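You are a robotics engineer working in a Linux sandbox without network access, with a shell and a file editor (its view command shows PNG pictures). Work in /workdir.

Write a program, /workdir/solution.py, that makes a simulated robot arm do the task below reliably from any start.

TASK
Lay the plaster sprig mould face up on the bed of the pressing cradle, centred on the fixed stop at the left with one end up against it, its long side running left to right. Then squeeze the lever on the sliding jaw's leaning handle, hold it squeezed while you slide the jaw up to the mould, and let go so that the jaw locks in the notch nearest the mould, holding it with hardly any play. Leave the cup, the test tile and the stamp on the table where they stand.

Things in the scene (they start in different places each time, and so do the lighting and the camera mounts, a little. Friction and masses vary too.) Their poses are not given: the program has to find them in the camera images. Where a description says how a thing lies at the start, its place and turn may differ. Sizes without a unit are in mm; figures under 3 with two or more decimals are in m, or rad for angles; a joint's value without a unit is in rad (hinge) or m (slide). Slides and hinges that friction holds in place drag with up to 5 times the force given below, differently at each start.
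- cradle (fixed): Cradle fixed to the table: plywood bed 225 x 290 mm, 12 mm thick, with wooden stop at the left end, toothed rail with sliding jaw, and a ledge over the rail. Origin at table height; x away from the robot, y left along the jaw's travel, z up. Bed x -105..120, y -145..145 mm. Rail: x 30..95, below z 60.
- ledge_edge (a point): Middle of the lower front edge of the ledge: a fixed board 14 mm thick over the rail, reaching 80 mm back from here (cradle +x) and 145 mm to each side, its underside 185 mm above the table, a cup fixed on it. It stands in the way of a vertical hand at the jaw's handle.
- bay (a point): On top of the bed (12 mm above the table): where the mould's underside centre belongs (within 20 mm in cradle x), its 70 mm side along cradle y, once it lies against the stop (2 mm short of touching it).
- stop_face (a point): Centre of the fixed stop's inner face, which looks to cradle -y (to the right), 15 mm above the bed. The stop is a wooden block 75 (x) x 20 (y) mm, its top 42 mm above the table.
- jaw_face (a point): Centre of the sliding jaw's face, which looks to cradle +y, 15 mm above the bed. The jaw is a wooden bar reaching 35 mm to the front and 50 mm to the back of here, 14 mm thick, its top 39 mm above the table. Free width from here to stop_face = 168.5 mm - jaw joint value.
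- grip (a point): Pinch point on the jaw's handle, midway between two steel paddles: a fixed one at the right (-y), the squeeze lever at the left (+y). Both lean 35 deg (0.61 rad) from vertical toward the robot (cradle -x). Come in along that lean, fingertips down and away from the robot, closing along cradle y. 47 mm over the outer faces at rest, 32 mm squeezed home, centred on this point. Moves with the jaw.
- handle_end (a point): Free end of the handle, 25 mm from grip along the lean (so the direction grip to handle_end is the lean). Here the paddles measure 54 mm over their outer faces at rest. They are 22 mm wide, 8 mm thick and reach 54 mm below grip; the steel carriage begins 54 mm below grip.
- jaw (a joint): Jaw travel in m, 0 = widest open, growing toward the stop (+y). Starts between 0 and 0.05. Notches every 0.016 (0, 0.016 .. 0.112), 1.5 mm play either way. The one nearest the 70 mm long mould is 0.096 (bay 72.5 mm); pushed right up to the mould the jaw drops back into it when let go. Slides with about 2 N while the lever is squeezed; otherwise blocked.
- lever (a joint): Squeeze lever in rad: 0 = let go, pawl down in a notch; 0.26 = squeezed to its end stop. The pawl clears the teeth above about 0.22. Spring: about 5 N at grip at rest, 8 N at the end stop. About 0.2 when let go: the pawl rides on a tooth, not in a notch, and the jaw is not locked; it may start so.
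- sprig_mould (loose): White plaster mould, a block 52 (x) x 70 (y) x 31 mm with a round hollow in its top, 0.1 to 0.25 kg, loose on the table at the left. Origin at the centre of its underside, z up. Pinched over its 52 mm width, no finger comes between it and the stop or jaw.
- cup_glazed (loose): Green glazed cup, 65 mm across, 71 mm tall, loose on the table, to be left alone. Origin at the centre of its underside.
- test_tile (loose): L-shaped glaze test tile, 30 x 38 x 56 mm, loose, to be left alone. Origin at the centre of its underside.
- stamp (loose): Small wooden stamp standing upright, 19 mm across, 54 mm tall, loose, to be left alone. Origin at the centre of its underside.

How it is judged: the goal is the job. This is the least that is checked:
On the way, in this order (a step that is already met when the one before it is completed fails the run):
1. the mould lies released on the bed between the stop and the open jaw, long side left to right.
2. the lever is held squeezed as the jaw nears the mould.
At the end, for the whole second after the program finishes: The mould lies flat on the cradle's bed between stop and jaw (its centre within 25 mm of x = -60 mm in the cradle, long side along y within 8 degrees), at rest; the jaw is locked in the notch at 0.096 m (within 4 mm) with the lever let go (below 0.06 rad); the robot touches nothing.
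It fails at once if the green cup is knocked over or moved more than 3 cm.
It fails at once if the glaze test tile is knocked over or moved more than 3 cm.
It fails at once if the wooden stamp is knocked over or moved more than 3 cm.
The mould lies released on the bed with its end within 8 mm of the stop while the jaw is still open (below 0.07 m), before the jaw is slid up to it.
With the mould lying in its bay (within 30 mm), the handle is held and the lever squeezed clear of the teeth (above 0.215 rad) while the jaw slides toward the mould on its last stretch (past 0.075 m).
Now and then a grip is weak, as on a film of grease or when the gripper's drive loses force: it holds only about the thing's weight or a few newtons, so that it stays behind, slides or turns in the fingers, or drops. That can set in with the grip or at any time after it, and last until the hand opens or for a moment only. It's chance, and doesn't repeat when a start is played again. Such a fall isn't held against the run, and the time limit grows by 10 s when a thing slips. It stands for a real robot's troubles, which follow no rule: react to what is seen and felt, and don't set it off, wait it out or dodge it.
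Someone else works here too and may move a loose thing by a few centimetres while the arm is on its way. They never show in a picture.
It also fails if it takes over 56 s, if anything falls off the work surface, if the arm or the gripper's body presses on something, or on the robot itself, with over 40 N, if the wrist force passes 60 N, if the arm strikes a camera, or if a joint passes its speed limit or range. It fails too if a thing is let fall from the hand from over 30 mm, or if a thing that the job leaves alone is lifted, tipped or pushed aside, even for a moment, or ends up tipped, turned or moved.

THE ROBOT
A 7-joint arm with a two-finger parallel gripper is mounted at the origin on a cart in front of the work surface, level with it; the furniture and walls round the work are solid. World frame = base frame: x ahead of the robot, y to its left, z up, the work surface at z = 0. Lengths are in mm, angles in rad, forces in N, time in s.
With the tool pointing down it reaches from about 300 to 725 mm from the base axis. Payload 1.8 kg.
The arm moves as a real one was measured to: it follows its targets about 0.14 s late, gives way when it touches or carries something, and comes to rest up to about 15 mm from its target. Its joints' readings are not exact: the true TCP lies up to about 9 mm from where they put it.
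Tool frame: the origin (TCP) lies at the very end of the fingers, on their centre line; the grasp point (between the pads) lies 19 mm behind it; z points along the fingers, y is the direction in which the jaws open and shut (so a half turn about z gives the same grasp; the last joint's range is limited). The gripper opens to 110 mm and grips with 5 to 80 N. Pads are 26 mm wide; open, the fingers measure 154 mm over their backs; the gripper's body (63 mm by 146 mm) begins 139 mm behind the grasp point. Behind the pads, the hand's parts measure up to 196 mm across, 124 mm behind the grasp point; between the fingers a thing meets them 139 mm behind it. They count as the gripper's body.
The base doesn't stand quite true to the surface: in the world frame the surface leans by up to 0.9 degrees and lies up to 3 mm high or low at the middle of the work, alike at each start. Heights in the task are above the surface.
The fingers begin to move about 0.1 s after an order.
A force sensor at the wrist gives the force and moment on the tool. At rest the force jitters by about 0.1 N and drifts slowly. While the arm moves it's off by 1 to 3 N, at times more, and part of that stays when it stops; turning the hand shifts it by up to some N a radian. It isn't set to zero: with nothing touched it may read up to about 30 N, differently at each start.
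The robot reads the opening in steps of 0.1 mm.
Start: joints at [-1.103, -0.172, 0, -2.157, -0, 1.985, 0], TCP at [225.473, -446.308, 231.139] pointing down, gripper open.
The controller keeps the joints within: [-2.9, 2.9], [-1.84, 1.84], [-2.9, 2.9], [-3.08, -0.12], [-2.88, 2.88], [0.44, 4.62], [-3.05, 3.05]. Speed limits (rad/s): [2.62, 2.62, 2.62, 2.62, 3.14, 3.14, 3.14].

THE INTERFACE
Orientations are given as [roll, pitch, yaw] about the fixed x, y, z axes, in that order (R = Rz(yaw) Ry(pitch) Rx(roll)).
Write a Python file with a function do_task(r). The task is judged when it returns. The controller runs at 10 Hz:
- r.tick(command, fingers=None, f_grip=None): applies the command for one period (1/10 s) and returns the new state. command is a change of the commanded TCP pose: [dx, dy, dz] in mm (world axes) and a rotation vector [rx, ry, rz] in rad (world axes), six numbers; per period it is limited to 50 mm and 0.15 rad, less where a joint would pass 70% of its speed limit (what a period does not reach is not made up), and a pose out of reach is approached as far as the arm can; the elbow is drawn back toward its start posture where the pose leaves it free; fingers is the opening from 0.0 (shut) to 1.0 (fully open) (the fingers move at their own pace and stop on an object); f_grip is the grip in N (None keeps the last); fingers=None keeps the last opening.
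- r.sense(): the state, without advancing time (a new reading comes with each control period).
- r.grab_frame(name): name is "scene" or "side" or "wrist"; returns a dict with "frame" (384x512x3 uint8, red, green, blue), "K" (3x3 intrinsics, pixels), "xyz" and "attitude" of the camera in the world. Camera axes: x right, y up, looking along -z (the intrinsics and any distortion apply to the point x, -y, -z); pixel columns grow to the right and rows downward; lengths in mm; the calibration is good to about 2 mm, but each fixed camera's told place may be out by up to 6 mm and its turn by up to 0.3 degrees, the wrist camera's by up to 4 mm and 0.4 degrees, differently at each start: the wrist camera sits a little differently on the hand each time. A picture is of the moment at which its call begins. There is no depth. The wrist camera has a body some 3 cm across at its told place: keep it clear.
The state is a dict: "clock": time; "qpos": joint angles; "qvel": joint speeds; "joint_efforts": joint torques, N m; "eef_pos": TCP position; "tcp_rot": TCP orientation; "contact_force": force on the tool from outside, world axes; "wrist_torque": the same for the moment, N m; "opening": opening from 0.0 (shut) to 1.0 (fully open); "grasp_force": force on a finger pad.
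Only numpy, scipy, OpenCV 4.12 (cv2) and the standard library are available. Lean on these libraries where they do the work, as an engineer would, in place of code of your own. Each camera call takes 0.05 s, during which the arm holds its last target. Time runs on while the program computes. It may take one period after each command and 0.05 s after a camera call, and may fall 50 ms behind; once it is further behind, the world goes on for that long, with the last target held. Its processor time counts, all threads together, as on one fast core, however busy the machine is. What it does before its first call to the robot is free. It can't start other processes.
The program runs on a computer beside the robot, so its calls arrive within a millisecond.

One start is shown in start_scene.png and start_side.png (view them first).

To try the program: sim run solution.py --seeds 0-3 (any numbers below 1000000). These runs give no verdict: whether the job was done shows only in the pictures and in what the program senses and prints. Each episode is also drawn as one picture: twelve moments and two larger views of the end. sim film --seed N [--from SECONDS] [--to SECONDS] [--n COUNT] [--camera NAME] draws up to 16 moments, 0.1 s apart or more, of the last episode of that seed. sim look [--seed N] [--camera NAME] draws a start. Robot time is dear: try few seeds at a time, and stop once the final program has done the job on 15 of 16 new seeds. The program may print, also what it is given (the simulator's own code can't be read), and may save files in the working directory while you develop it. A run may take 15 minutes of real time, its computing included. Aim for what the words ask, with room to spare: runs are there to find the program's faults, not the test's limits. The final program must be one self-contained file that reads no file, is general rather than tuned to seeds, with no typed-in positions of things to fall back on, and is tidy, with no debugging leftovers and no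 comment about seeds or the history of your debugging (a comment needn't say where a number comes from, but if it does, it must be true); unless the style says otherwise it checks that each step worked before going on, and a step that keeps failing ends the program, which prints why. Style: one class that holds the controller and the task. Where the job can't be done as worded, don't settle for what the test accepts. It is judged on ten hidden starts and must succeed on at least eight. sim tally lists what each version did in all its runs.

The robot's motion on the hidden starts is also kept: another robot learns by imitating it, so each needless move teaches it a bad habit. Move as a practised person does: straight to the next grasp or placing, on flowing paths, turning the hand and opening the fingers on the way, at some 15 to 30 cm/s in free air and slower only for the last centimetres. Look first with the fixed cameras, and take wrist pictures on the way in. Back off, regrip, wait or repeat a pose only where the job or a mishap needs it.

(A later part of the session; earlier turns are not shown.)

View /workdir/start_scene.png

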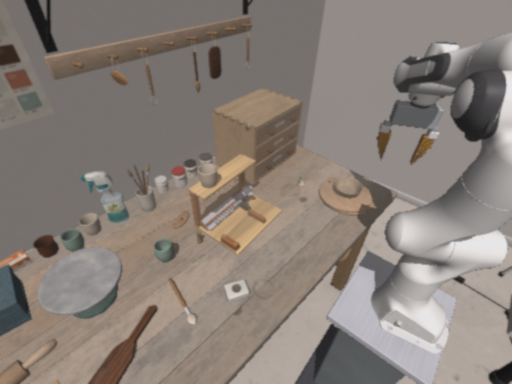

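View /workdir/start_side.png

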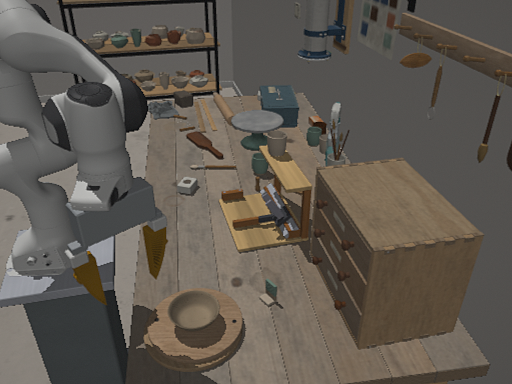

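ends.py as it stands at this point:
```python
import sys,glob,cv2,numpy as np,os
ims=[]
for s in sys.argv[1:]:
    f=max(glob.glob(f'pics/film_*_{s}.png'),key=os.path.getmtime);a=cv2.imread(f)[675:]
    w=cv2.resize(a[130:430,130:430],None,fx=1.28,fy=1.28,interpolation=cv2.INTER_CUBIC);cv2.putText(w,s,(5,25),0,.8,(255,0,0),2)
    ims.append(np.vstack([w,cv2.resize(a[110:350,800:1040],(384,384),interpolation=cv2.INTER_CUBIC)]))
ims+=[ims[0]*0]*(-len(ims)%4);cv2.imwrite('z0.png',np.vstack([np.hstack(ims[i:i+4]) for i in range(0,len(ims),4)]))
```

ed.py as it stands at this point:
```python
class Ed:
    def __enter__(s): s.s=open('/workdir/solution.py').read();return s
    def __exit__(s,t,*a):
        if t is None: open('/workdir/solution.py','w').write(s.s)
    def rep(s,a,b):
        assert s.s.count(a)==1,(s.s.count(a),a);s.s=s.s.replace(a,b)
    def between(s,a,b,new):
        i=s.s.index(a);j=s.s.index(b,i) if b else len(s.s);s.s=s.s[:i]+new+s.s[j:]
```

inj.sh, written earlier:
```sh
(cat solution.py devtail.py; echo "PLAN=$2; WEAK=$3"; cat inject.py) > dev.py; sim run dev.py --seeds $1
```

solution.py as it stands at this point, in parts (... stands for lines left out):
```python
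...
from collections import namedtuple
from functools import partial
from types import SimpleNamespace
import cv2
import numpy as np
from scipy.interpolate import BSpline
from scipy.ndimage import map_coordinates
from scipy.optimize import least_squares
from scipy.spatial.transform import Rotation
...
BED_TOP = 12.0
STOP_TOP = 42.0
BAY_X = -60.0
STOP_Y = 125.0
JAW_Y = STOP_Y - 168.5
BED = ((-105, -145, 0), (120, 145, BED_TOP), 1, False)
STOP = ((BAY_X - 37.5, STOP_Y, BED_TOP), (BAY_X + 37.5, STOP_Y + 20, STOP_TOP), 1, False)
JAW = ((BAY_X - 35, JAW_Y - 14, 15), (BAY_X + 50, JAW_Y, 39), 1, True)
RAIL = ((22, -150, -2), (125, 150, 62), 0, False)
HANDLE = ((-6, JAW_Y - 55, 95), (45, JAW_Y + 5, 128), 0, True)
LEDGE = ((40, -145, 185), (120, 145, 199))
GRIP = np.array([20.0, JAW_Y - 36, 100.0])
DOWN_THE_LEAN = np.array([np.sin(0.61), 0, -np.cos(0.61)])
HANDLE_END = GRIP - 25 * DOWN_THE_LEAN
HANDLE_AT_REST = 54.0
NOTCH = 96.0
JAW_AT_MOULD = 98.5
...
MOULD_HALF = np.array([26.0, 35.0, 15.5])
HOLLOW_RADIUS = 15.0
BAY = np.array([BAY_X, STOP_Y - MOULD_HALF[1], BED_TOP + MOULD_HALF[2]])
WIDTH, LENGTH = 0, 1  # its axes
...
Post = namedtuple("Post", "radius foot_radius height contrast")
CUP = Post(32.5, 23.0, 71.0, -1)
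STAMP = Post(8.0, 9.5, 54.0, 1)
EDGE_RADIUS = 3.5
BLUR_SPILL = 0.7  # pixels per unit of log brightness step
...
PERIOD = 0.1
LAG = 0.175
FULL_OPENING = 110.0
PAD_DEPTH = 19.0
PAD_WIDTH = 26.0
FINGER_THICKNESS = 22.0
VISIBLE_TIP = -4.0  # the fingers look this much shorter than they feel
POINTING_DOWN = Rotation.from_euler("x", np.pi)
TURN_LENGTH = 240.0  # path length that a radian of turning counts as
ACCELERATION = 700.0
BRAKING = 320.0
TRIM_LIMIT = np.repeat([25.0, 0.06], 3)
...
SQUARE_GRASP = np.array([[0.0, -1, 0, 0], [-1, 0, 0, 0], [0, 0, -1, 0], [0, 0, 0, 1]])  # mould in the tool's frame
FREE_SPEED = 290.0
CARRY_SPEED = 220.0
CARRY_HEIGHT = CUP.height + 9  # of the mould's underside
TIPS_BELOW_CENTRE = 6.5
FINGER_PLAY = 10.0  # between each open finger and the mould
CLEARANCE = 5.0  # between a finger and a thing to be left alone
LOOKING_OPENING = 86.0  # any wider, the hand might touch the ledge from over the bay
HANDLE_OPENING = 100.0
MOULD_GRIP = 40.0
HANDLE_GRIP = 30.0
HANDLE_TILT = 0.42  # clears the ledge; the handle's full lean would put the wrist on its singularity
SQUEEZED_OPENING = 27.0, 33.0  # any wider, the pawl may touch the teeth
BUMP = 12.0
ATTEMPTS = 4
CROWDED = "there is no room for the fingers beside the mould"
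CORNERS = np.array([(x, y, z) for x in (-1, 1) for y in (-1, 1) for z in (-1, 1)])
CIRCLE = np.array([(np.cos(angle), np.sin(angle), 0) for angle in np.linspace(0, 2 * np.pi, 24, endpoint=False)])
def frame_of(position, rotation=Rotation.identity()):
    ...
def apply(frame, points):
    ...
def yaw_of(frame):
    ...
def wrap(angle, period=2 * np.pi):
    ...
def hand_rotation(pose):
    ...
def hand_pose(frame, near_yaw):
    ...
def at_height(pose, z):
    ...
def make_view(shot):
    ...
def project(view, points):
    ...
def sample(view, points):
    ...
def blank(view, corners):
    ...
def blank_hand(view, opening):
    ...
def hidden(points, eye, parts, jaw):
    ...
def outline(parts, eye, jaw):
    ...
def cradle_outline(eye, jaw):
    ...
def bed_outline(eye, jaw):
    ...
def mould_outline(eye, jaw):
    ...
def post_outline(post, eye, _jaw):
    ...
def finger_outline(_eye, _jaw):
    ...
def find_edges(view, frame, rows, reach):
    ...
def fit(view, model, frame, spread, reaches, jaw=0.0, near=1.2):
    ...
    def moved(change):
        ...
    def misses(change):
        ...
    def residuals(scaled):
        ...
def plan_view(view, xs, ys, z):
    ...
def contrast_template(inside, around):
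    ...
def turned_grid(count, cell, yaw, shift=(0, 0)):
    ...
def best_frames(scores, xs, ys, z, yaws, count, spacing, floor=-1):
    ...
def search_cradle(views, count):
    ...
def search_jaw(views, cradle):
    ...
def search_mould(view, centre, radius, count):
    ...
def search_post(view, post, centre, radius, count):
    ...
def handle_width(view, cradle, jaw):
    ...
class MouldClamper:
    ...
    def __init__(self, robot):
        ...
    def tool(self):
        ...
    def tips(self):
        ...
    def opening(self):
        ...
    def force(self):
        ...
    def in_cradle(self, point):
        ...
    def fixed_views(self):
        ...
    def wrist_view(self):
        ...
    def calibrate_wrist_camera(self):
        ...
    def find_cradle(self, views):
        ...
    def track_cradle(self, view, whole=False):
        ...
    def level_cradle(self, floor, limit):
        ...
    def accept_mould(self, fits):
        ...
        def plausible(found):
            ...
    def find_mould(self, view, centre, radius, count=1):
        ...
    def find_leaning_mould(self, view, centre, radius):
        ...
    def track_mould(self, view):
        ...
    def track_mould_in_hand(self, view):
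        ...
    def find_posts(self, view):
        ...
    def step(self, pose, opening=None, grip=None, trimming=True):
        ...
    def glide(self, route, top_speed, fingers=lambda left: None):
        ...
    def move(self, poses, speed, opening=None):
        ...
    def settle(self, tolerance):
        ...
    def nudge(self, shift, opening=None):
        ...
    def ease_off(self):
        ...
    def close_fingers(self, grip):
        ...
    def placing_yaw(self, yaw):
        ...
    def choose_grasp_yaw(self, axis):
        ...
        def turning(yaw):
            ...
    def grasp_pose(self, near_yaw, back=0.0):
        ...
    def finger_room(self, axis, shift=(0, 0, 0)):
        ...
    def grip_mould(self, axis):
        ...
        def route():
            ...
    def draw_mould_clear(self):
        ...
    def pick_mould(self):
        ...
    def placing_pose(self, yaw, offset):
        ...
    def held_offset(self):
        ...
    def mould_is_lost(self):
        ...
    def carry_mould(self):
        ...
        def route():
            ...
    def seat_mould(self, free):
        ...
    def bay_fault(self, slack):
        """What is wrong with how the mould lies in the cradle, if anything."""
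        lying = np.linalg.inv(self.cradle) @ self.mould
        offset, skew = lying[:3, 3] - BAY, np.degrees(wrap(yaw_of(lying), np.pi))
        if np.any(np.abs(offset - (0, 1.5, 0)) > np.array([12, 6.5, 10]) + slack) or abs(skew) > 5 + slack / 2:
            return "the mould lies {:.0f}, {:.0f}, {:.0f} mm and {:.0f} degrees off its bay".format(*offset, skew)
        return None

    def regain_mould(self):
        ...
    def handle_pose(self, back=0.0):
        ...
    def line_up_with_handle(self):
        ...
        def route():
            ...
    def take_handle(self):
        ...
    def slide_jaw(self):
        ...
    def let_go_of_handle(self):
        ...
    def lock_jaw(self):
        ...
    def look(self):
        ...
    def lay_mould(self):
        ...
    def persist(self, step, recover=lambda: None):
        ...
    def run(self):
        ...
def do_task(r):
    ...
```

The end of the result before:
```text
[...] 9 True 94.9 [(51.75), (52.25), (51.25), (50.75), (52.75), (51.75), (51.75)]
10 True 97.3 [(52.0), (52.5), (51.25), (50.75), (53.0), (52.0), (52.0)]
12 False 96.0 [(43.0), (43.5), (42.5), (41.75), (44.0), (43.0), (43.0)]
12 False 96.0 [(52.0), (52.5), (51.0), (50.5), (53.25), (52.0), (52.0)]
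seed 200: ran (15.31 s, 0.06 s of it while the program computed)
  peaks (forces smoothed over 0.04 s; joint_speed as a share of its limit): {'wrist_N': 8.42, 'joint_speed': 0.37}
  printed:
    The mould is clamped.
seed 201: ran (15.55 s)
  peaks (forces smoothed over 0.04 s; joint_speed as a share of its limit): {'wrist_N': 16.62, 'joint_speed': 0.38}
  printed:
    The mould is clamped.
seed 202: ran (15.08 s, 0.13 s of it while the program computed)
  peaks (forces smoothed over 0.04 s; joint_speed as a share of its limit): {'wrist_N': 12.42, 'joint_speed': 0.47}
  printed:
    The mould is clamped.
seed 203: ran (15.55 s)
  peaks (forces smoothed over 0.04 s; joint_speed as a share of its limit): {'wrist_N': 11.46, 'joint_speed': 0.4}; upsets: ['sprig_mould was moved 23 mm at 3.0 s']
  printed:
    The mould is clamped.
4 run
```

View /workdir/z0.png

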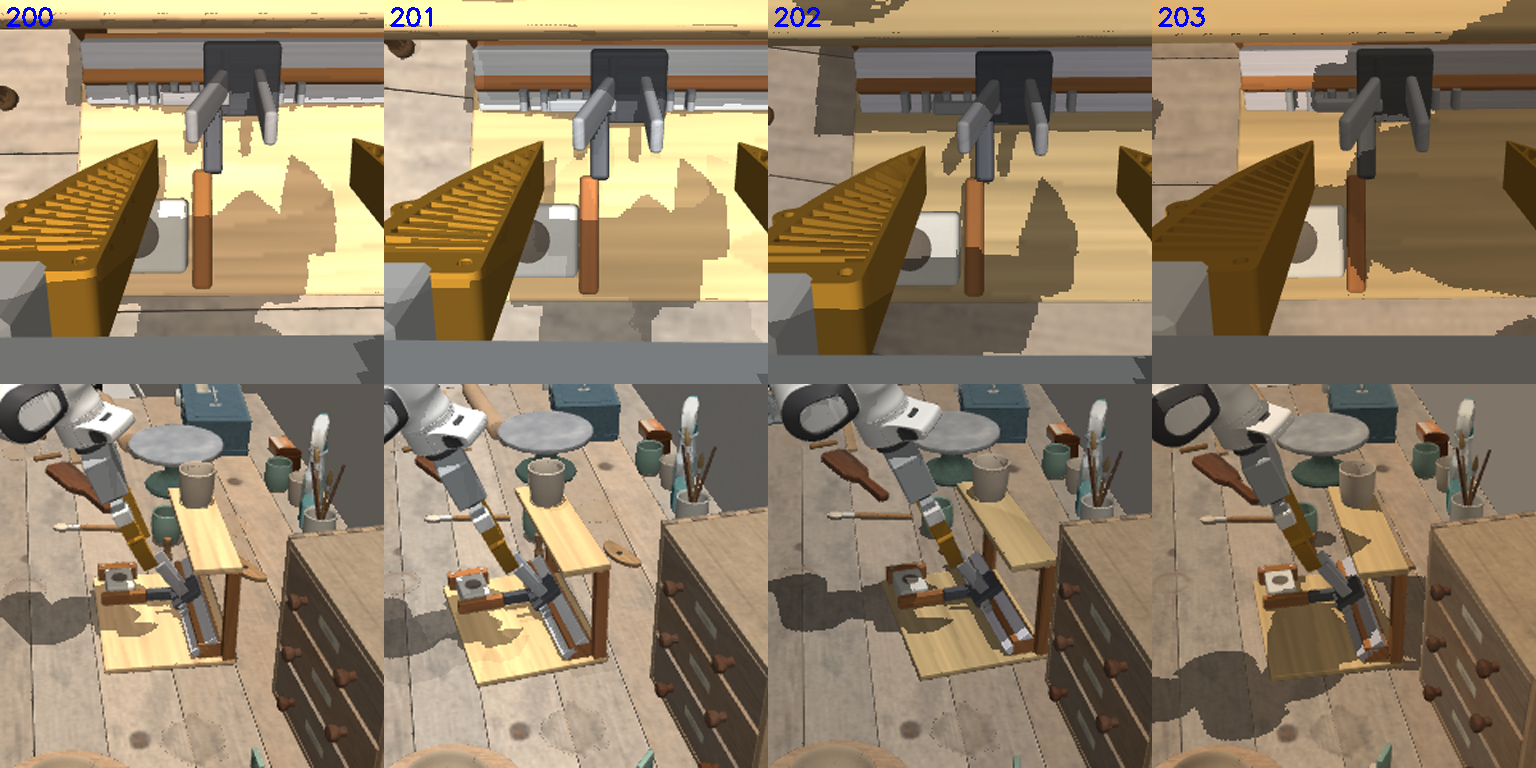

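```bash
cd /workdir && sim run solution.py --seeds 204-207 | grep -v drawn; python3 ends.py 204 205 206 207; sim tally | tail -2
```

View /workdir/z0.png

```text
seed 204: ran (19.57 s, 0.07 s of it while the program computed)
  peaks (forces smoothed over 0.04 s; joint_speed as a share of its limit): {'wrist_N': 10.73, 'joint_speed': 0.4}
  printed:
    Trying again: the mould lies -1, -5, -1 mm and 1 degrees off its bay.
    The mould is clamped.
seed 205: ran (14.3 s)
  peaks (forces smoothed over 0.04 s; joint_speed as a share of its limit): {'wrist_N': 13.0, 'joint_speed': 0.43}; upsets: ['sprig_mould was moved 21 mm at 2.5 s']
  printed:
    The mould is clamped.
seed 206: ran (14.7 s)
  peaks (forces smoothed over 0.04 s; joint_speed as a share of its limit): {'wrist_N': 15.95, 'joint_speed': 0.41}; upsets: ['sprig_mould was moved 22 mm at 2.9 s']
  printed:
    The mould is clamped.
seed 207: ran (15.3 s)
  peaks (forces smoothed over 0.04 s; joint_speed as a share of its limit): {'wrist_N': 11.3, 'joint_speed': 0.43}; upsets: ['sprig_mould was moved 16 mm at 2.4 s']
  printed:
    The mould is clamped.
4 run
version 15, dev.py: 1 runs, on seeds 105; peak wrist force 16 N, highest fall 0 mm, largest shift of a thing to be left alone 0 mm
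version 16, solution.py as it stands: 8 runs, on seeds 200-207; peak wrist force 17 N, highest fall 0 mm, largest shift of a thing to be left alone 0 mm
```

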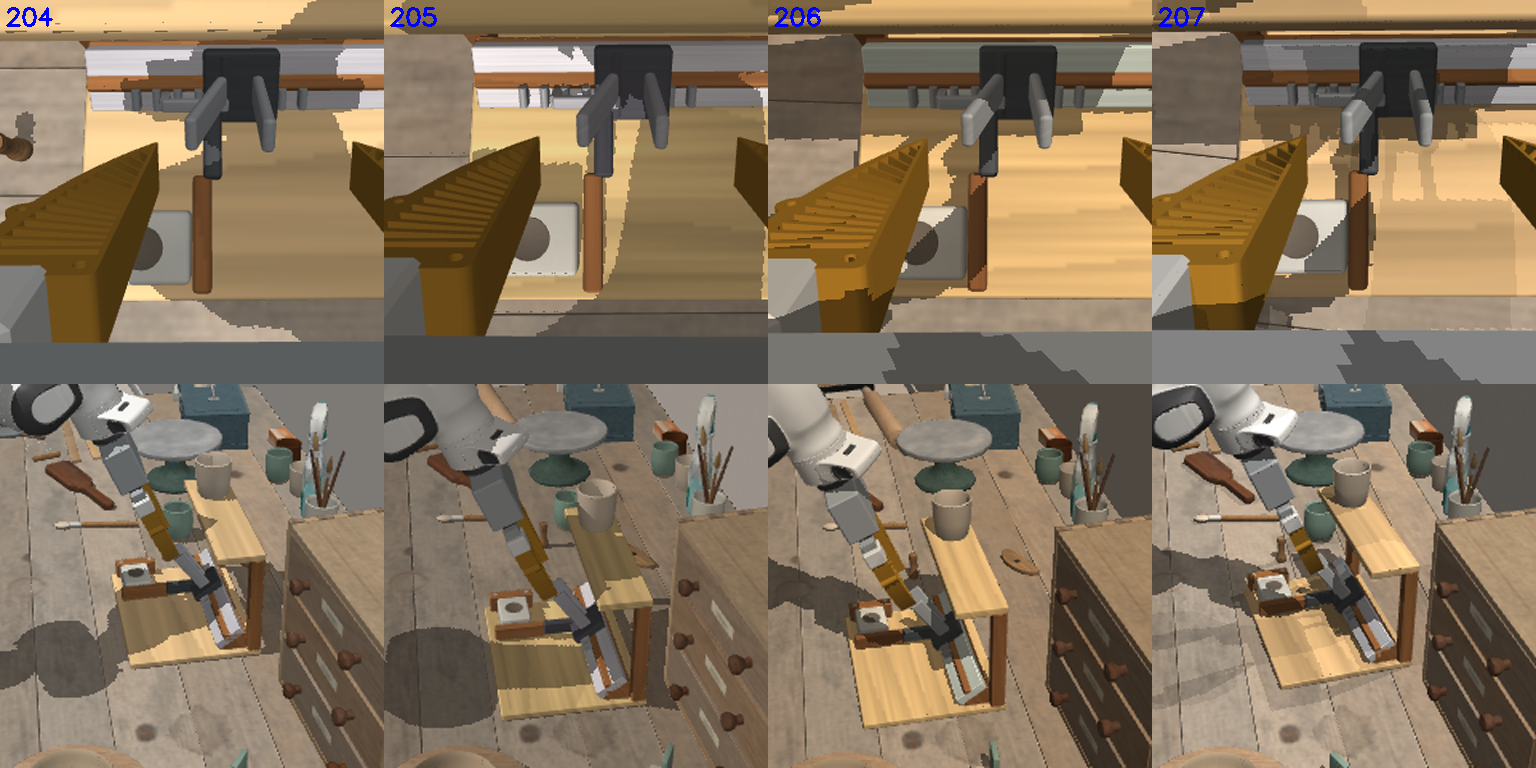

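```bash
cd /workdir && sim film --seed 204 --from 6.8 --to 12.8 --n 16 --camera wrist
```

View /workdir/pics/part_8_204.png

```text
picture: /workdir/pics/part_8_204.png
```

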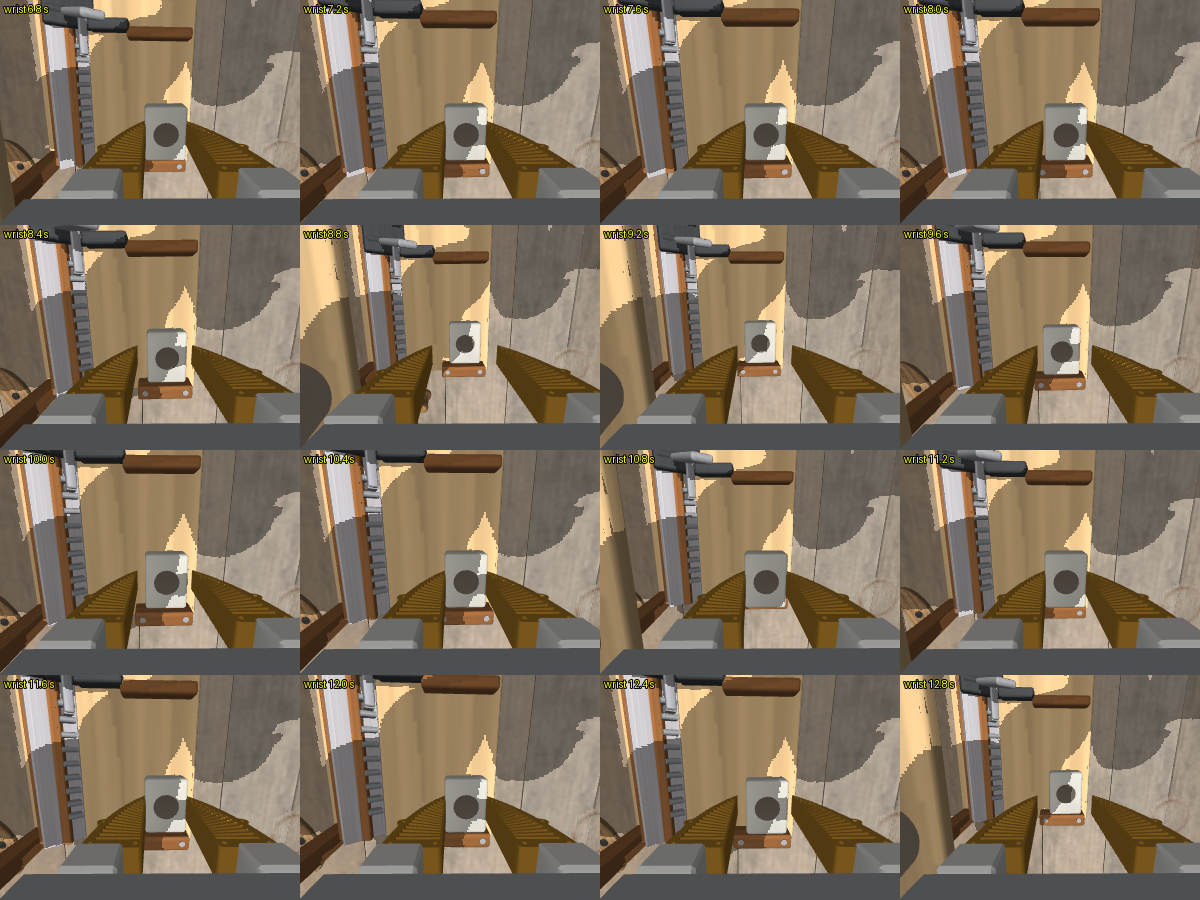

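```bash
cd /workdir && python3 - <<'E'
from ed import Ed
with Ed() as e:
    e.rep("np.abs(offset - (0, 1.5, 0)) > np.array([12, 6.5, 10]) + slack","np.abs(offset) > np.array([12, 7.5, 10]) + slack")
E
sed -n 1,125p solution.py; sed -n '/^class Mould/,/# ---- motion/p' solution.py | sed -n '55,200p'
```

```bash
cd /workdir && sed -n '/# ---- the mould/,$p' solution.py
```

```text
"""Lays the sprig mould in the pressing cradle and locks the sliding jaw against it.

Things are found by fitting box models to edges in "warmth", log(red / blue), which shadows
hardly change.  Lengths are in mm, angles in rad, forces in N.  A hand pose is the vector
[x, y, z, yaw, tilt about world x, tilt about world y]; with no tilt the fingers point down.
"""
from collections import namedtuple
from functools import partial
from types import SimpleNamespace

import cv2
import numpy as np
from scipy.interpolate import BSpline
from scipy.ndimage import map_coordinates
from scipy.optimize import least_squares
from scipy.spatial.transform import Rotation

cv2.setNumThreads(1)

# The cradle in its own frame.  A part is (low corner, high corner, contrast, slides with the jaw);
# contrast is 1 if it is warmer than its surroundings, -1 if colder, 0 if it only hides others.
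BED_TOP = 12.0
STOP_TOP = 42.0
BAY_X = -60.0
STOP_Y = 125.0
JAW_Y = STOP_Y - 168.5
BED = ((-105, -145, 0), (120, 145, BED_TOP), 1, False)
STOP = ((BAY_X - 37.5, STOP_Y, BED_TOP), (BAY_X + 37.5, STOP_Y + 20, STOP_TOP), 1, False)
JAW = ((BAY_X - 35, JAW_Y - 14, 15), (BAY_X + 50, JAW_Y, 39), 1, True)
RAIL = ((22, -150, -2), (125, 150, 62), 0, False)
HANDLE = ((-6, JAW_Y - 55, 95), (45, JAW_Y + 5, 128), 0, True)
LEDGE = ((40, -145, 185), (120, 145, 199))
GRIP = np.array([20.0, JAW_Y - 36, 100.0])
DOWN_THE_LEAN = np.array([np.sin(0.61), 0, -np.cos(0.61)])
HANDLE_END = GRIP - 25 * DOWN_THE_LEAN
HANDLE_AT_REST = 54.0
NOTCH = 96.0
JAW_AT_MOULD = 98.5

# The mould, about its centre.
MOULD_HALF = np.array([26.0, 35.0, 15.5])
HOLLOW_RADIUS = 15.0
BAY = np.array([BAY_X, STOP_Y - MOULD_HALF[1], BED_TOP + MOULD_HALF[2]])
WIDTH, LENGTH = 0, 1  # its axes

# Things to be left alone that stand near the mould, as upright posts.
Post = namedtuple("Post", "radius foot_radius height contrast")
CUP = Post(32.5, 23.0, 71.0, -1)
STAMP = Post(8.0, 9.5, 54.0, 1)

EDGE_RADIUS = 3.5
BLUR_SPILL = 0.7  # pixels per unit of log brightness step

# The robot.
PERIOD = 0.1
LAG = 0.175
FULL_OPENING = 110.0
PAD_DEPTH = 19.0
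PAD_WIDTH = 26.0
FINGER_THICKNESS = 22.0
VISIBLE_TIP = -4.0  # the fingers look this much shorter than they feel
POINTING_DOWN = Rotation.from_euler("x", np.pi)
TURN_LENGTH = 240.0  # path length that a radian of turning counts as
ACCELERATION = 700.0
BRAKING = 320.0
TRIM_LIMIT = np.repeat([25.0, 0.06], 3)

# The job.
SQUARE_GRASP = np.array([[0.0, -1, 0, 0], [-1, 0, 0, 0], [0, 0, -1, 0], [0, 0, 0, 1]])  # mould in the tool's frame
FREE_SPEED = 290.0
CARRY_SPEED = 220.0
CARRY_HEIGHT = CUP.height + 9  # of the mould's underside
TIPS_BELOW_CENTRE = 6.5
FINGER_PLAY = 10.0  # between each open finger and the mould
CLEARANCE = 5.0  # between a finger and a thing to be left alone
LOOKING_OPENING = 86.0  # any wider, the hand might touch the ledge from over the bay
HANDLE_OPENING = 100.0
MOULD_GRIP = 40.0
HANDLE_GRIP = 30.0
HANDLE_TILT = 0.42  # clears the ledge; the handle's full lean would put the wrist on its singularity
SQUEEZED_OPENING = 27.0, 33.0  # any wider, the pawl may touch the teeth
BUMP = 12.0
ATTEMPTS = 4
CROWDED = "there is no room for the fingers beside the mould"


# ---------------------------------------------------------------------------------- geometry

CORNERS = np.array([(x, y, z) for x in (-1, 1) for y in (-1, 1) for z in (-1, 1)])
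CIRCLE = np.array([(np.cos(angle), np.sin(angle), 0) for angle in np.linspace(0, 2 * np.pi, 24, endpoint=False)])


def frame_of(position, rotation=Rotation.identity()):
    frame = np.eye(4)
    frame[:3, :3] = rotation.as_matrix()
    frame[:3, 3] = position
    return frame


def apply(frame, points):
    return np.asarray(points, float) @ frame[:3, :3].T + frame[:3, 3]


def yaw_of(frame):
    return np.arctan2(frame[1, 0], frame[0, 0])


def wrap(angle, period=2 * np.pi):
    return (angle + period / 2) % period - period / 2


def hand_rotation(pose):
    return Rotation.from_rotvec([pose[4], pose[5], 0]) * Rotation.from_euler("z", pose[3]) * POINTING_DOWN


def hand_pose(frame, near_yaw):
    """The hand pose of a tool frame, its yaw within half a turn of near_yaw."""
    tilt = Rotation.align_vectors([frame[:3, 2]], [[0, 0, -1]])[0]
    yaw = yaw_of(tilt.inv().as_matrix() @ frame[:3, :3])
    return np.r_[frame[:3, 3], near_yaw + wrap(yaw - near_yaw), tilt.as_rotvec()[:2]]


def at_height(pose, z):
    return np.r_[pose[:2], z, pose[3:]]

        """Finds how the camera sits on the hand from where it shows the open fingertips."""
        view = make_view(self.robot.grab_frame("wrist"))
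        self.mount = view.from_world @ self.tool
        tips = fit(view, finger_outline, self.tool, (9, 9, 9, 1e-5, 1e-5, 1e-5, 1), (10, 5, 3))
        self.mount_error = apply(np.linalg.inv(self.tool), tips.frame[:3, 3]) * (tips.support > 0.7)

    def find_cradle(self, views):
        """Looks for the cradle and its jaw in the fixed views; tells whether they were found."""
        for rough in search_cradle(views, 4):
            jaw = search_jaw(views, rough)
            fits = [fit(view, cradle_outline, rough, (10, 10, 1, 0.003, 0.003, 0.05, 10), (28, 18, 9, 5), jaw)
                    for view in views]
            best = max(fits, key=lambda found: found.support)
            good = [found for found in fits if found.support > 0.65 and abs(found.jaw - best.jaw) < 8
                    and np.linalg.norm(found.frame[:3, 3] - best.frame[:3, 3]) < 22]
            if good:
                self.cradle = frame_of(np.mean([found.frame[:3, 3] for found in good], axis=0),
                                       Rotation.from_matrix([found.frame[:3, :3] for found in good]).mean())
                self.survey, self.jaw = self.cradle, np.mean([found.jaw for found in good])
                return True
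        return False

    def track_cradle(self, view, whole=False):
        """Refines the cradle and the jaw in a wrist view; tells whether that worked.

        Each fit starts from the survey, so that views of a small part can't lead it astray by degrees.
        """
        blank(view, apply(self.mould, CORNERS * (MOULD_HALF + 1)))
        spread = (5, 5, 2 if whole else 1.0, 0.002, 0.002, 0.006, 4 if whole else 2)
        found = fit(view, bed_outline, self.survey, spread, (13, 6, 4), self.jaw, near=1.8)
        if found.support < 0.8:
            wider = fit(view, bed_outline, self.survey, spread, (26, 12, 4), self.jaw, near=1.8)
            found = max(found, wider, key=lambda candidate: candidate.hits)
        if found.support < 0.55 or found.hits < (70 if whole else 40):
            return False
        self.cradle, self.jaw = found.frame, found.jaw
        if whole:
            self.survey = found.frame
        return True

    def level_cradle(self, floor, limit):
        """Corrects the cradle's height, which its own pictures tell poorly, from the mould lying on a floor."""
        error = apply(np.linalg.inv(self.survey), self.mould[:3, 3])[2] - MOULD_HALF[2] - floor
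        if abs(error) < limit:
            self.survey = self.survey @ frame_of((0, 0, error))
            self.cradle = self.cradle @ frame_of((0, 0, self.survey[2, 3] - self.cradle[2, 3]))

    def accept_mould(self, fits):
        """Takes the best of some fits for the mould, if it is good and not on the rail's steel."""
        def plausible(found):
            x, y, _ = self.in_cradle(found.frame[:3, 3])
            return found.support > 0.78 and found.hits >= 35 and (x < 5 or y > BED[1][1] + 20)

        good = list(filter(plausible, fits))
        if good:
            self.mould = max(good, key=lambda found: found.support).frame
        return bool(good)

    def find_mould(self, view, centre, radius, count=1):
        """Looks for the mould lying flat round a point; tells whether it was found."""
        height_spread = 1 if view.tool is None else 6  # a distant camera can't tell the height
        spread = (6, 6, height_spread, 0.005, 0.005, 0.15, 1)
        return self.accept_mould([fit(view, mould_outline, rough, spread, (12, 7, 4))
                                  for rough in search_mould(view, centre, radius, count)])

    def find_leaning_mould(self, view, centre, radius):
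        """Looks for the mould propped up on something round a point; tells whether it was found."""
        leans = [frame_of((0, 0, 0), Rotation.from_rotvec(turn))
                 for turn in ((0, 0, 0), (0.5, 0, 0), (-0.5, 0, 0), (0, 0.4, 0), (0, -0.4, 0))]
        return self.accept_mould([fit(view, mould_outline, rough @ lean, (8, 8, 12, 0.3, 0.3, 0.2, 1), (16, 10, 6, 4))
                                  for rough in search_mould(view, centre, radius, 2) for lean in leans])

    def track_mould(self, view):
        """Refines the mould in a wrist view, following it if it was moved; tells whether it was seen."""
        found = fit(view, mould_outline, self.mould, (5, 5, 3, 0.004, 0.004, 0.08, 1), (12, 4))
        return self.accept_mould([found]) or self.find_mould(view, self.mould[:3, 3], 70)

    def track_mould_in_hand(self, view):
        """Follows the mould if it slides or turns in the fingers."""
        held = view.tool @ self.in_hand
        found = fit(view, mould_outline, held, (1.5, 6, 6, 0.2, 0.005, 0.01, 1), (14, 8, 4))
        change = np.linalg.inv(held) @ found.frame
        pitch = Rotation.from_matrix(change[:3, :3]).as_rotvec()[0]
        shift = change[:3, 3] * (0, 1, 1)
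        between_pads = apply(self.in_hand, shift)[2] < MOULD_HALF[2] + 3
        if found.support > 0.75 and between_pads and (np.linalg.norm(shift) > 3 or abs(pitch) > 0.07):
            self.in_hand = self.in_hand @ frame_of(shift, Rotation.from_euler("x", pitch * (abs(pitch) > 0.04)))
        self.mould = view.tool @ self.in_hand

    def find_posts(self, view):
        """Notes where the cup and the stamp stand, if the view shows them near the mould."""
        blank(view, apply(self.mould, CORNERS * (MOULD_HALF + 2)))
        blank(view, apply(self.cradle, np.where(CORNERS < 0, BED[0], (*BED[1][:2], STOP_TOP)) + 4 * CORNERS))
        centre = apply(self.cradle, self.in_cradle(self.mould[:3, 3]) * (1, 1, 0))
        count, near = (2, 1.5) if view.tool is None else (1, 2.5)
        spread = (6, 6, 1, 1e-4, 1e-4, 1e-4, 1)
        for post in (CUP, STAMP):
            for rough in search_post(view, post, centre, 130, count):
                found = fit(view, partial(post_outline, post), rough, spread, (12, 5), near=near)
                if found.support > 0.78 and found.hits >= 10:
                    self.posts[post] = self.in_cradle(found.frame[:3, 3])
                    break

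    # ---- motion
```

```text
    # ---- the mould

    def placing_yaw(self, yaw):
        return yaw_of(self.cradle) + np.copysign(np.pi / 2, yaw - yaw_of(self.cradle))

    def choose_grasp_yaw(self, axis):
        """Of the two ways round to take the mould, the one with less turning within the wrist's range."""
        def turning(yaw):
            return 0.25 * abs(yaw - self.reference[3]) + (axis == WIDTH) * abs(self.placing_yaw(yaw) - yaw)

        bearing = np.arctan2(self.mould[1, 3], self.mould[0, 3])
        yaws = yaw_of(self.mould) + np.pi * (np.arange(-2, 3) + (axis == WIDTH) / 2)
        return min(yaws[abs(yaws - bearing) < 2.6], key=turning)

    def grasp_pose(self, near_yaw, back=0.0):
        """The hand astride the mould, or some way back from there; tilted if the mould leans."""
        pose = hand_pose(self.mould @ np.linalg.inv(SQUARE_GRASP), near_yaw)
        pose[3] = near_yaw + wrap(pose[3] - near_yaw, np.pi / 2)
        lean = np.linalg.norm(pose[4:])
        pose[4:] *= min(1, 0.4 / lean) if lean > 0.1 else 0
        pose[:3] += hand_rotation(pose).apply([0, 0, TIPS_BELOW_CENTRE - back])
        return pose

    def finger_room(self, axis, shift=(0, 0, 0)):
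        """The least gap from a post to fingers that stand open over an axis of the (shifted) mould."""
        hand = np.full(2, PAD_WIDTH / 2)
        hand[axis] = MOULD_HALF[axis] + FINGER_PLAY + FINGER_THICKNESS
        to_mould = np.linalg.inv(self.mould) @ self.cradle
        return min((np.linalg.norm(np.maximum(abs(apply(to_mould, place - shift)[:2]) - hand, 0)) - post.radius
                    for post, place in self.posts.items()), default=np.inf)

    def grip_mould(self, axis):
        """Comes down on the mould, watching it and what stands near, and closes over one of its axes."""
        start, yaw, size = self.reference, self.choose_grasp_yaw(axis), 2 * MOULD_HALF[axis]
        here, there = self.tips, self.in_cradle(self.mould[:3, 3])
        crossing = here[1] < BED[0][1] and there[1] > BED[1][1]
        lead_in, above = [], max(start[2] - self.mould[2, 3], 110)
        if crossing:
            share = (100 - here[1]) / (there[1] - here[1])
            past_ledge = apply(self.cradle, (min(here[0] + share * (there[0] - here[0]), -120), 100, 195))
            lead_in, above = [np.r_[past_ledge, start[3] + 0.85 * (yaw - start[3]), 0, 0]], 160
        elif start[2] < CARRY_HEIGHT:
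            lead_in = [at_height(start, CARRY_HEIGHT + 25)]

        def route():
            return lead_in + [self.grasp_pose(yaw, back) for back in (above, 50, 0)]

        seen, free, view = False, self.force, None
        moves = self.glide(route, FREE_SPEED, lambda left: None if left > 125 else size + 2 * FINGER_PLAY)
        for count, left in enumerate(moves):
            if np.linalg.norm(self.force - free) > BUMP:
                return "the hand ran into something on its way to the mould"
            if left > 35:
                free += 0.4 * (self.force - free)
            if view is not None:
                self.find_posts(view)
                view = None
            elif 25 < left < 220:
                view = self.wrist_view()
                seen = self.track_mould(view)
            elif crossing and count % 3 == 0 and -110 < self.tips[1] < 30:
                self.track_cradle(self.wrist_view(), whole=True)
            if seen and self.finger_room(axis) < CLEARANCE:
                return CROWDED
            if left < 35 and not seen:
                return "the wrist camera doesn't show the mould"
        self.settle(4)
        self.close_fingers(MOULD_GRIP)
        if abs(self.opening - size) > 5:
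            return f"the fingers closed to {self.opening:.0f} mm, not on the mould's {size:.0f} mm"
        return None

    def draw_mould_clear(self):
        """Slides the gripped mould over the table, away from the posts, and lets go of it."""
        y = self.in_cradle(self.mould[:3, 3])[1]
        shifts = [shift for shift in 40 * CIRCLE if y + shift[1] > min(y, BED[1][1] + 60)]
        shift = self.cradle[:3, :3] @ max(shifts, key=partial(self.finger_room, WIDTH))
        self.move([self.reference + np.r_[shift, 0, 0, 0]], CARRY_SPEED)
        self.settle(3)
        self.mould = frame_of(shift) @ self.mould
        self.ease_off()
        for _ in range(2):
            self.nudge([0, 0, 0], 2 * (MOULD_HALF[LENGTH] + FINGER_PLAY))

    def pick_mould(self):
        """Takes the mould over its width; if a post is in the fingers' way, first moves it by its ends."""
        fault = self.grip_mould(WIDTH)
        if fault == CROWDED:
            fault = self.grip_mould(LENGTH) or self.draw_mould_clear() or self.grip_mould(WIDTH)
        if fault:
            return fault
        if self.in_cradle(self.mould[:3, 3])[1] > BED[1][1] + MOULD_HALF[LENGTH]:
            self.level_cradle(0, 20)
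        taken = np.linalg.inv(self.tool) @ self.mould
        pitch = np.arcsin(taken[0, 2]) if np.any(self.reference[4:]) else 0.0
        self.in_hand = frame_of(taken[:3, 3] * (1, 0, 1), Rotation.from_euler("y", -pitch)) @ SQUARE_GRASP
        return None

    def placing_pose(self, yaw, offset):
        """The hand pose that holds the mould level at an offset from its bay."""
        way_round = Rotation.from_euler("z", np.pi * (yaw > yaw_of(self.cradle)))
        return hand_pose(self.cradle @ frame_of(BAY + offset, way_round) @ np.linalg.inv(self.in_hand), yaw)

    def held_offset(self):
        """Where the held mould is from its bay, along the cradle's axes."""
        return self.in_cradle(apply(self.tool, self.in_hand[:3, 3])) - BAY

    def mould_is_lost(self):
        if self.opening < 2 * MOULD_HALF[WIDTH] - 6:
            self.mould, self.in_hand = self.tool @ self.in_hand, None
        return self.in_hand is None

    def carry_mould(self):
        """Lifts the mould over the posts and the stop, and lowers it to just short of the stop and the bed."""
        start, yaw = self.reference, self.placing_yaw(self.reference[3])

        def route():
            past_stop = self.placing_pose(yaw, (0, -14, CARRY_HEIGHT - BED_TOP))
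            high = past_stop[2]
            return [at_height(start, max(high - 25, start[2])), at_height(start, high + 4),
                    at_height(past_stop, high + 4), at_height(past_stop, high - 22), self.placing_pose(yaw, (0, -7, 7))]

        free = self.force
        for count, left in enumerate(self.glide(route, CARRY_SPEED)):
            if self.mould_is_lost():
                return "the mould slipped out of the fingers"
            if left > 45:
                free = self.force
            elif np.linalg.norm(self.force - free) > BUMP and self.held_offset()[2] > 12:
                return "the mould ran into something on its way down"
            if count % 3 == 2 and left > 15:
                view = self.wrist_view()
                self.track_mould_in_hand(view)
                if left < 170:
                    self.track_cradle(view)
        return self.seat_mould(free)

    def seat_mould(self, free):
        """Slips the mould into the corner of stop and bed by feel, and lets go of it there."""
        at_stop = on_bed = False
        for _ in range(14):
            if self.mould_is_lost():
                return "the mould slipped out of the fingers"
            aside, beyond, _ = self.held_offset()
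            _, backward, upward = (self.force - free) * (1, -1, 1)
            at_stop |= beyond > 4 or backward > 2.5 + 0.7 * max(upward, 0) * (beyond < -2)
            on_bed |= upward > 3.0 + 0.5 * max(backward, 0)
            if at_stop and on_bed:
                break
            self.nudge([np.clip(-0.25 * aside, -1.5, 1.5), 3.0 * (not at_stop), -2.5 * (not on_bed)])
        if not on_bed:
            return "the mould didn't come down on the bed"
        self.mould, self.in_hand = self.tool @ self.in_hand, None
        self.level_cradle(BED_TOP, 8)
        self.ease_off()
        for _ in range(2):
            self.nudge([0, 0, 0], 2 * (MOULD_HALF[WIDTH] + FINGER_PLAY))
        return None

    def bay_fault(self, slack):
        """What is wrong with how the mould lies in the cradle, if anything."""
        lying = np.linalg.inv(self.cradle) @ self.mould
        offset, skew = lying[:3, 3] - BAY, np.degrees(wrap(yaw_of(lying), np.pi))
        if np.any(np.abs(offset) > np.array([12, 7.5, 10]) + slack) or abs(skew) > 5 + slack / 2:
            return "the mould lies {:.0f}, {:.0f}, {:.0f} mm and {:.0f} degrees off its bay".format(*offset, skew)
        return None

    def regain_mould(self):
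        """After a mishap: gets the hand clear and finds the mould again."""
        if self.in_hand is not None:
            self.ease_off()
            return None
        if self.speed < 120:
            self.ease_off()
        self.speed = 0.0
        last = self.in_cradle(self.mould[:3, 3])
        centre = apply(self.cradle, (last[0], last[1], MOULD_HALF[2] + BED_TOP / 2))
        for height in (90, 170):
            self.move([at_height(self.reference, max(self.reference[2], height))], FREE_SPEED, LOOKING_OPENING)
            for _ in range(4):
                if self.opening < LOOKING_OPENING - 5:
                    self.step(self.reference)
            view = self.wrist_view()
            if self.find_mould(view, centre, 130, 2) or self.find_leaning_mould(view, centre, 130):
                return None
            if any(self.find_mould(view, centre, 240, 3) for view in self.fixed_views()):
                return None
        return "the mould is not to be seen lying face up"

    # ---- the jaw

    def handle_pose(self, back=0.0):
        """The hand on the handle's lean, some way back from the grip."""
        point = apply(self.cradle, GRIP + (0, self.jaw, 0) + (PAD_DEPTH - back) * DOWN_THE_LEAN)
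        return np.r_[point, yaw_of(self.cradle), -HANDLE_TILT * self.cradle[:2, 1]]

    def line_up_with_handle(self):
        """Rises from the mould, checking how it lies, and swings round to come in along the lean."""
        start = self.reference

        def route():
            lined_up = self.handle_pose(100)
            return [at_height(start, start[2] + 55), at_height(start, lined_up[2] - 20), lined_up,
                    self.handle_pose(45), self.handle_pose()]

        checked, free = False, self.force
        moves = self.glide(route, FREE_SPEED, lambda left: HANDLE_OPENING if left < 170 else None)
        for count, left in enumerate(moves):
            risen = self.state["eef_pos"][2] - start[2]
            if (not checked and risen > 20) or (30 < left < 230 and count % 3 == 0):
                view = self.wrist_view()
                seen = left > 100 and self.track_mould(view)
                sharp = self.track_cradle(view) and not checked
                fault = seen and self.bay_fault(0 if sharp else 6)
                if fault:
                    return fault
                checked |= seen
            if not checked and left < 200:
                return "the mould is not to be seen in its bay"
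            if left > 55:
                free = self.force
            elif np.linalg.norm(self.force - free) > BUMP:
                self.ease_off()
                self.move([self.handle_pose(70)], CARRY_SPEED)
                break
        return None

    def take_handle(self):
        """Closes the fingers on the handle, first coming in along the lean if they aren't there yet."""
        if np.linalg.norm(self.handle_pose()[:3] - self.reference[:3]) > 4:
            self.track_cradle(self.wrist_view())
            free = self.force
            for _ in self.glide(lambda: [self.handle_pose()], CARRY_SPEED, lambda left: HANDLE_OPENING):
                if np.linalg.norm(self.force - free) > BUMP:
                    self.ease_off()
                    self.move([self.handle_pose(70)], CARRY_SPEED)
                    return "the fingers ran into the handle"
        self.settle(4)
        self.close_fingers(HANDLE_GRIP)
        if not SQUEEZED_OPENING[0] < self.opening < SQUEEZED_OPENING[1]:
            self.let_go_of_handle()
            return "the lever wasn't squeezed home"
        return None

    def slide_jaw(self):
        """Slides the jaw, ever slower, until it comes to a stand against the mould."""
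        free, travels, stride = self.force, [], 0.0
        for _ in range(40):
            self.jaw = self.tips[1] - GRIP[1]
            travels.append(self.jaw)
            if self.opening > SQUEEZED_OPENING[1]:
                return "the lever slipped"
            if self.jaw > NOTCH - 3 and len(travels) > 3 and self.jaw - travels[-3] < 0.5:
                return None
            if np.linalg.norm(self.force - free) > 30 or self.jaw > JAW_AT_MOULD + 7:
                break
            stride = min(stride + 6, np.clip(0.22 * (JAW_AT_MOULD - self.jaw), 2.5, 16))
            self.nudge([0, stride, 0])
        return f"the jaw stopped at {self.jaw:.0f} mm, not at the mould"

    def let_go_of_handle(self):
        """Opens the fingers briskly: let down gently, the pawl may hang on the side of a tooth."""
        self.ease_off()
        for _ in range(3):
            self.nudge([0, 0, 0], HANDLE_OPENING)

    def lock_jaw(self):
        fault = self.take_handle()
        if fault:
            return fault
        fault = self.slide_jaw()
        self.let_go_of_handle()
        if fault:
            return fault
        self.jaw = NOTCH
        self.move([self.handle_pose(65)], CARRY_SPEED)
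        notch, view = apply(self.cradle, (0, NOTCH, 0)), self.wrist_view()
        self.track_cradle(view)
        short = self.in_cradle(notch)[1] - self.jaw
        if abs(short) > 8:
            return f"the jaw stands {short:.0f} mm short of its notch"
        if handle_width(view, self.cradle, self.jaw) < HANDLE_AT_REST - 5:
            return "the pawl didn't drop into the notch"
        return None

    # ---- the job

    def look(self):
        self.calibrate_wrist_camera()
        views = self.fixed_views()
        if not self.find_cradle(views):
            return "the cradle is not to be seen"
        left_of_cradle = apply(self.cradle, (BAY_X, 300, MOULD_HALF[2]))
        if not any(self.find_mould(view, left_of_cradle, 280, 3) for view in views):
            return "the mould is not to be seen"
        self.find_posts(views[0])
        return None

    def lay_mould(self):
        return (self.in_hand is None and self.pick_mould()) or self.carry_mould() or self.line_up_with_handle()

    def persist(self, step, recover=lambda: None):
        """Tries a step until it works, can't be recovered from, or has failed too often."""
        for attempt in range(1, ATTEMPTS + 1):
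            fault = step()
            if not fault or attempt == ATTEMPTS:
                return fault
            print(f"Trying again: {fault}.")
            fault = recover()
            if fault:
                return fault

    def run(self):
        fault = (self.persist(self.look)
                 or self.persist(self.lay_mould, self.regain_mould)
                 or self.persist(self.lock_jaw))
        print(f"Giving up: {fault}." if fault else "The mould is clamped.")


def do_task(r):
    MouldClamper(r).run()
```

```bash
cd /workdir && python3 - <<'E'
from ed import Ed
with Ed() as e:
    e.rep('''Things are found by fitting box models to edges in "warmth", log(red / blue), which shadows
hardly change.  Lengths''','''Things are found by fitting simple solids to edges in "warmth", log(red / blue), which shadows
hardly change.  Lengths''')
    e.rep('''    def lock_jaw(self):
''','''    def lock_jaw(self):
        """Slides the jaw up to the mould, lets go, and checks jaw and lever once the hand is clear."""
''')
E
sh inj.sh 102 "['behind']" "['squeeze','slide']"
```

```text
seed 102: ran (20.72 s, 0.07 s of it while the program computed)
  peaks (forces smoothed over 0.04 s; joint_speed as a share of its limit): {'wrist_N': 13.92, 'joint_speed': 0.35}; upsets: ['sprig_mould was moved 26 mm at 2.9 s']
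  printed:
    /workdir/runs/r013.pkl
    Trying again: the mould slipped out of the fingers.
    Trying again: the lever wasn't squeezed home.
    Trying again: the lever slipped.
    The mould is clamped.
seed 102 drawn, picture: /workdir/pics/film_47_102.png
1 run
```

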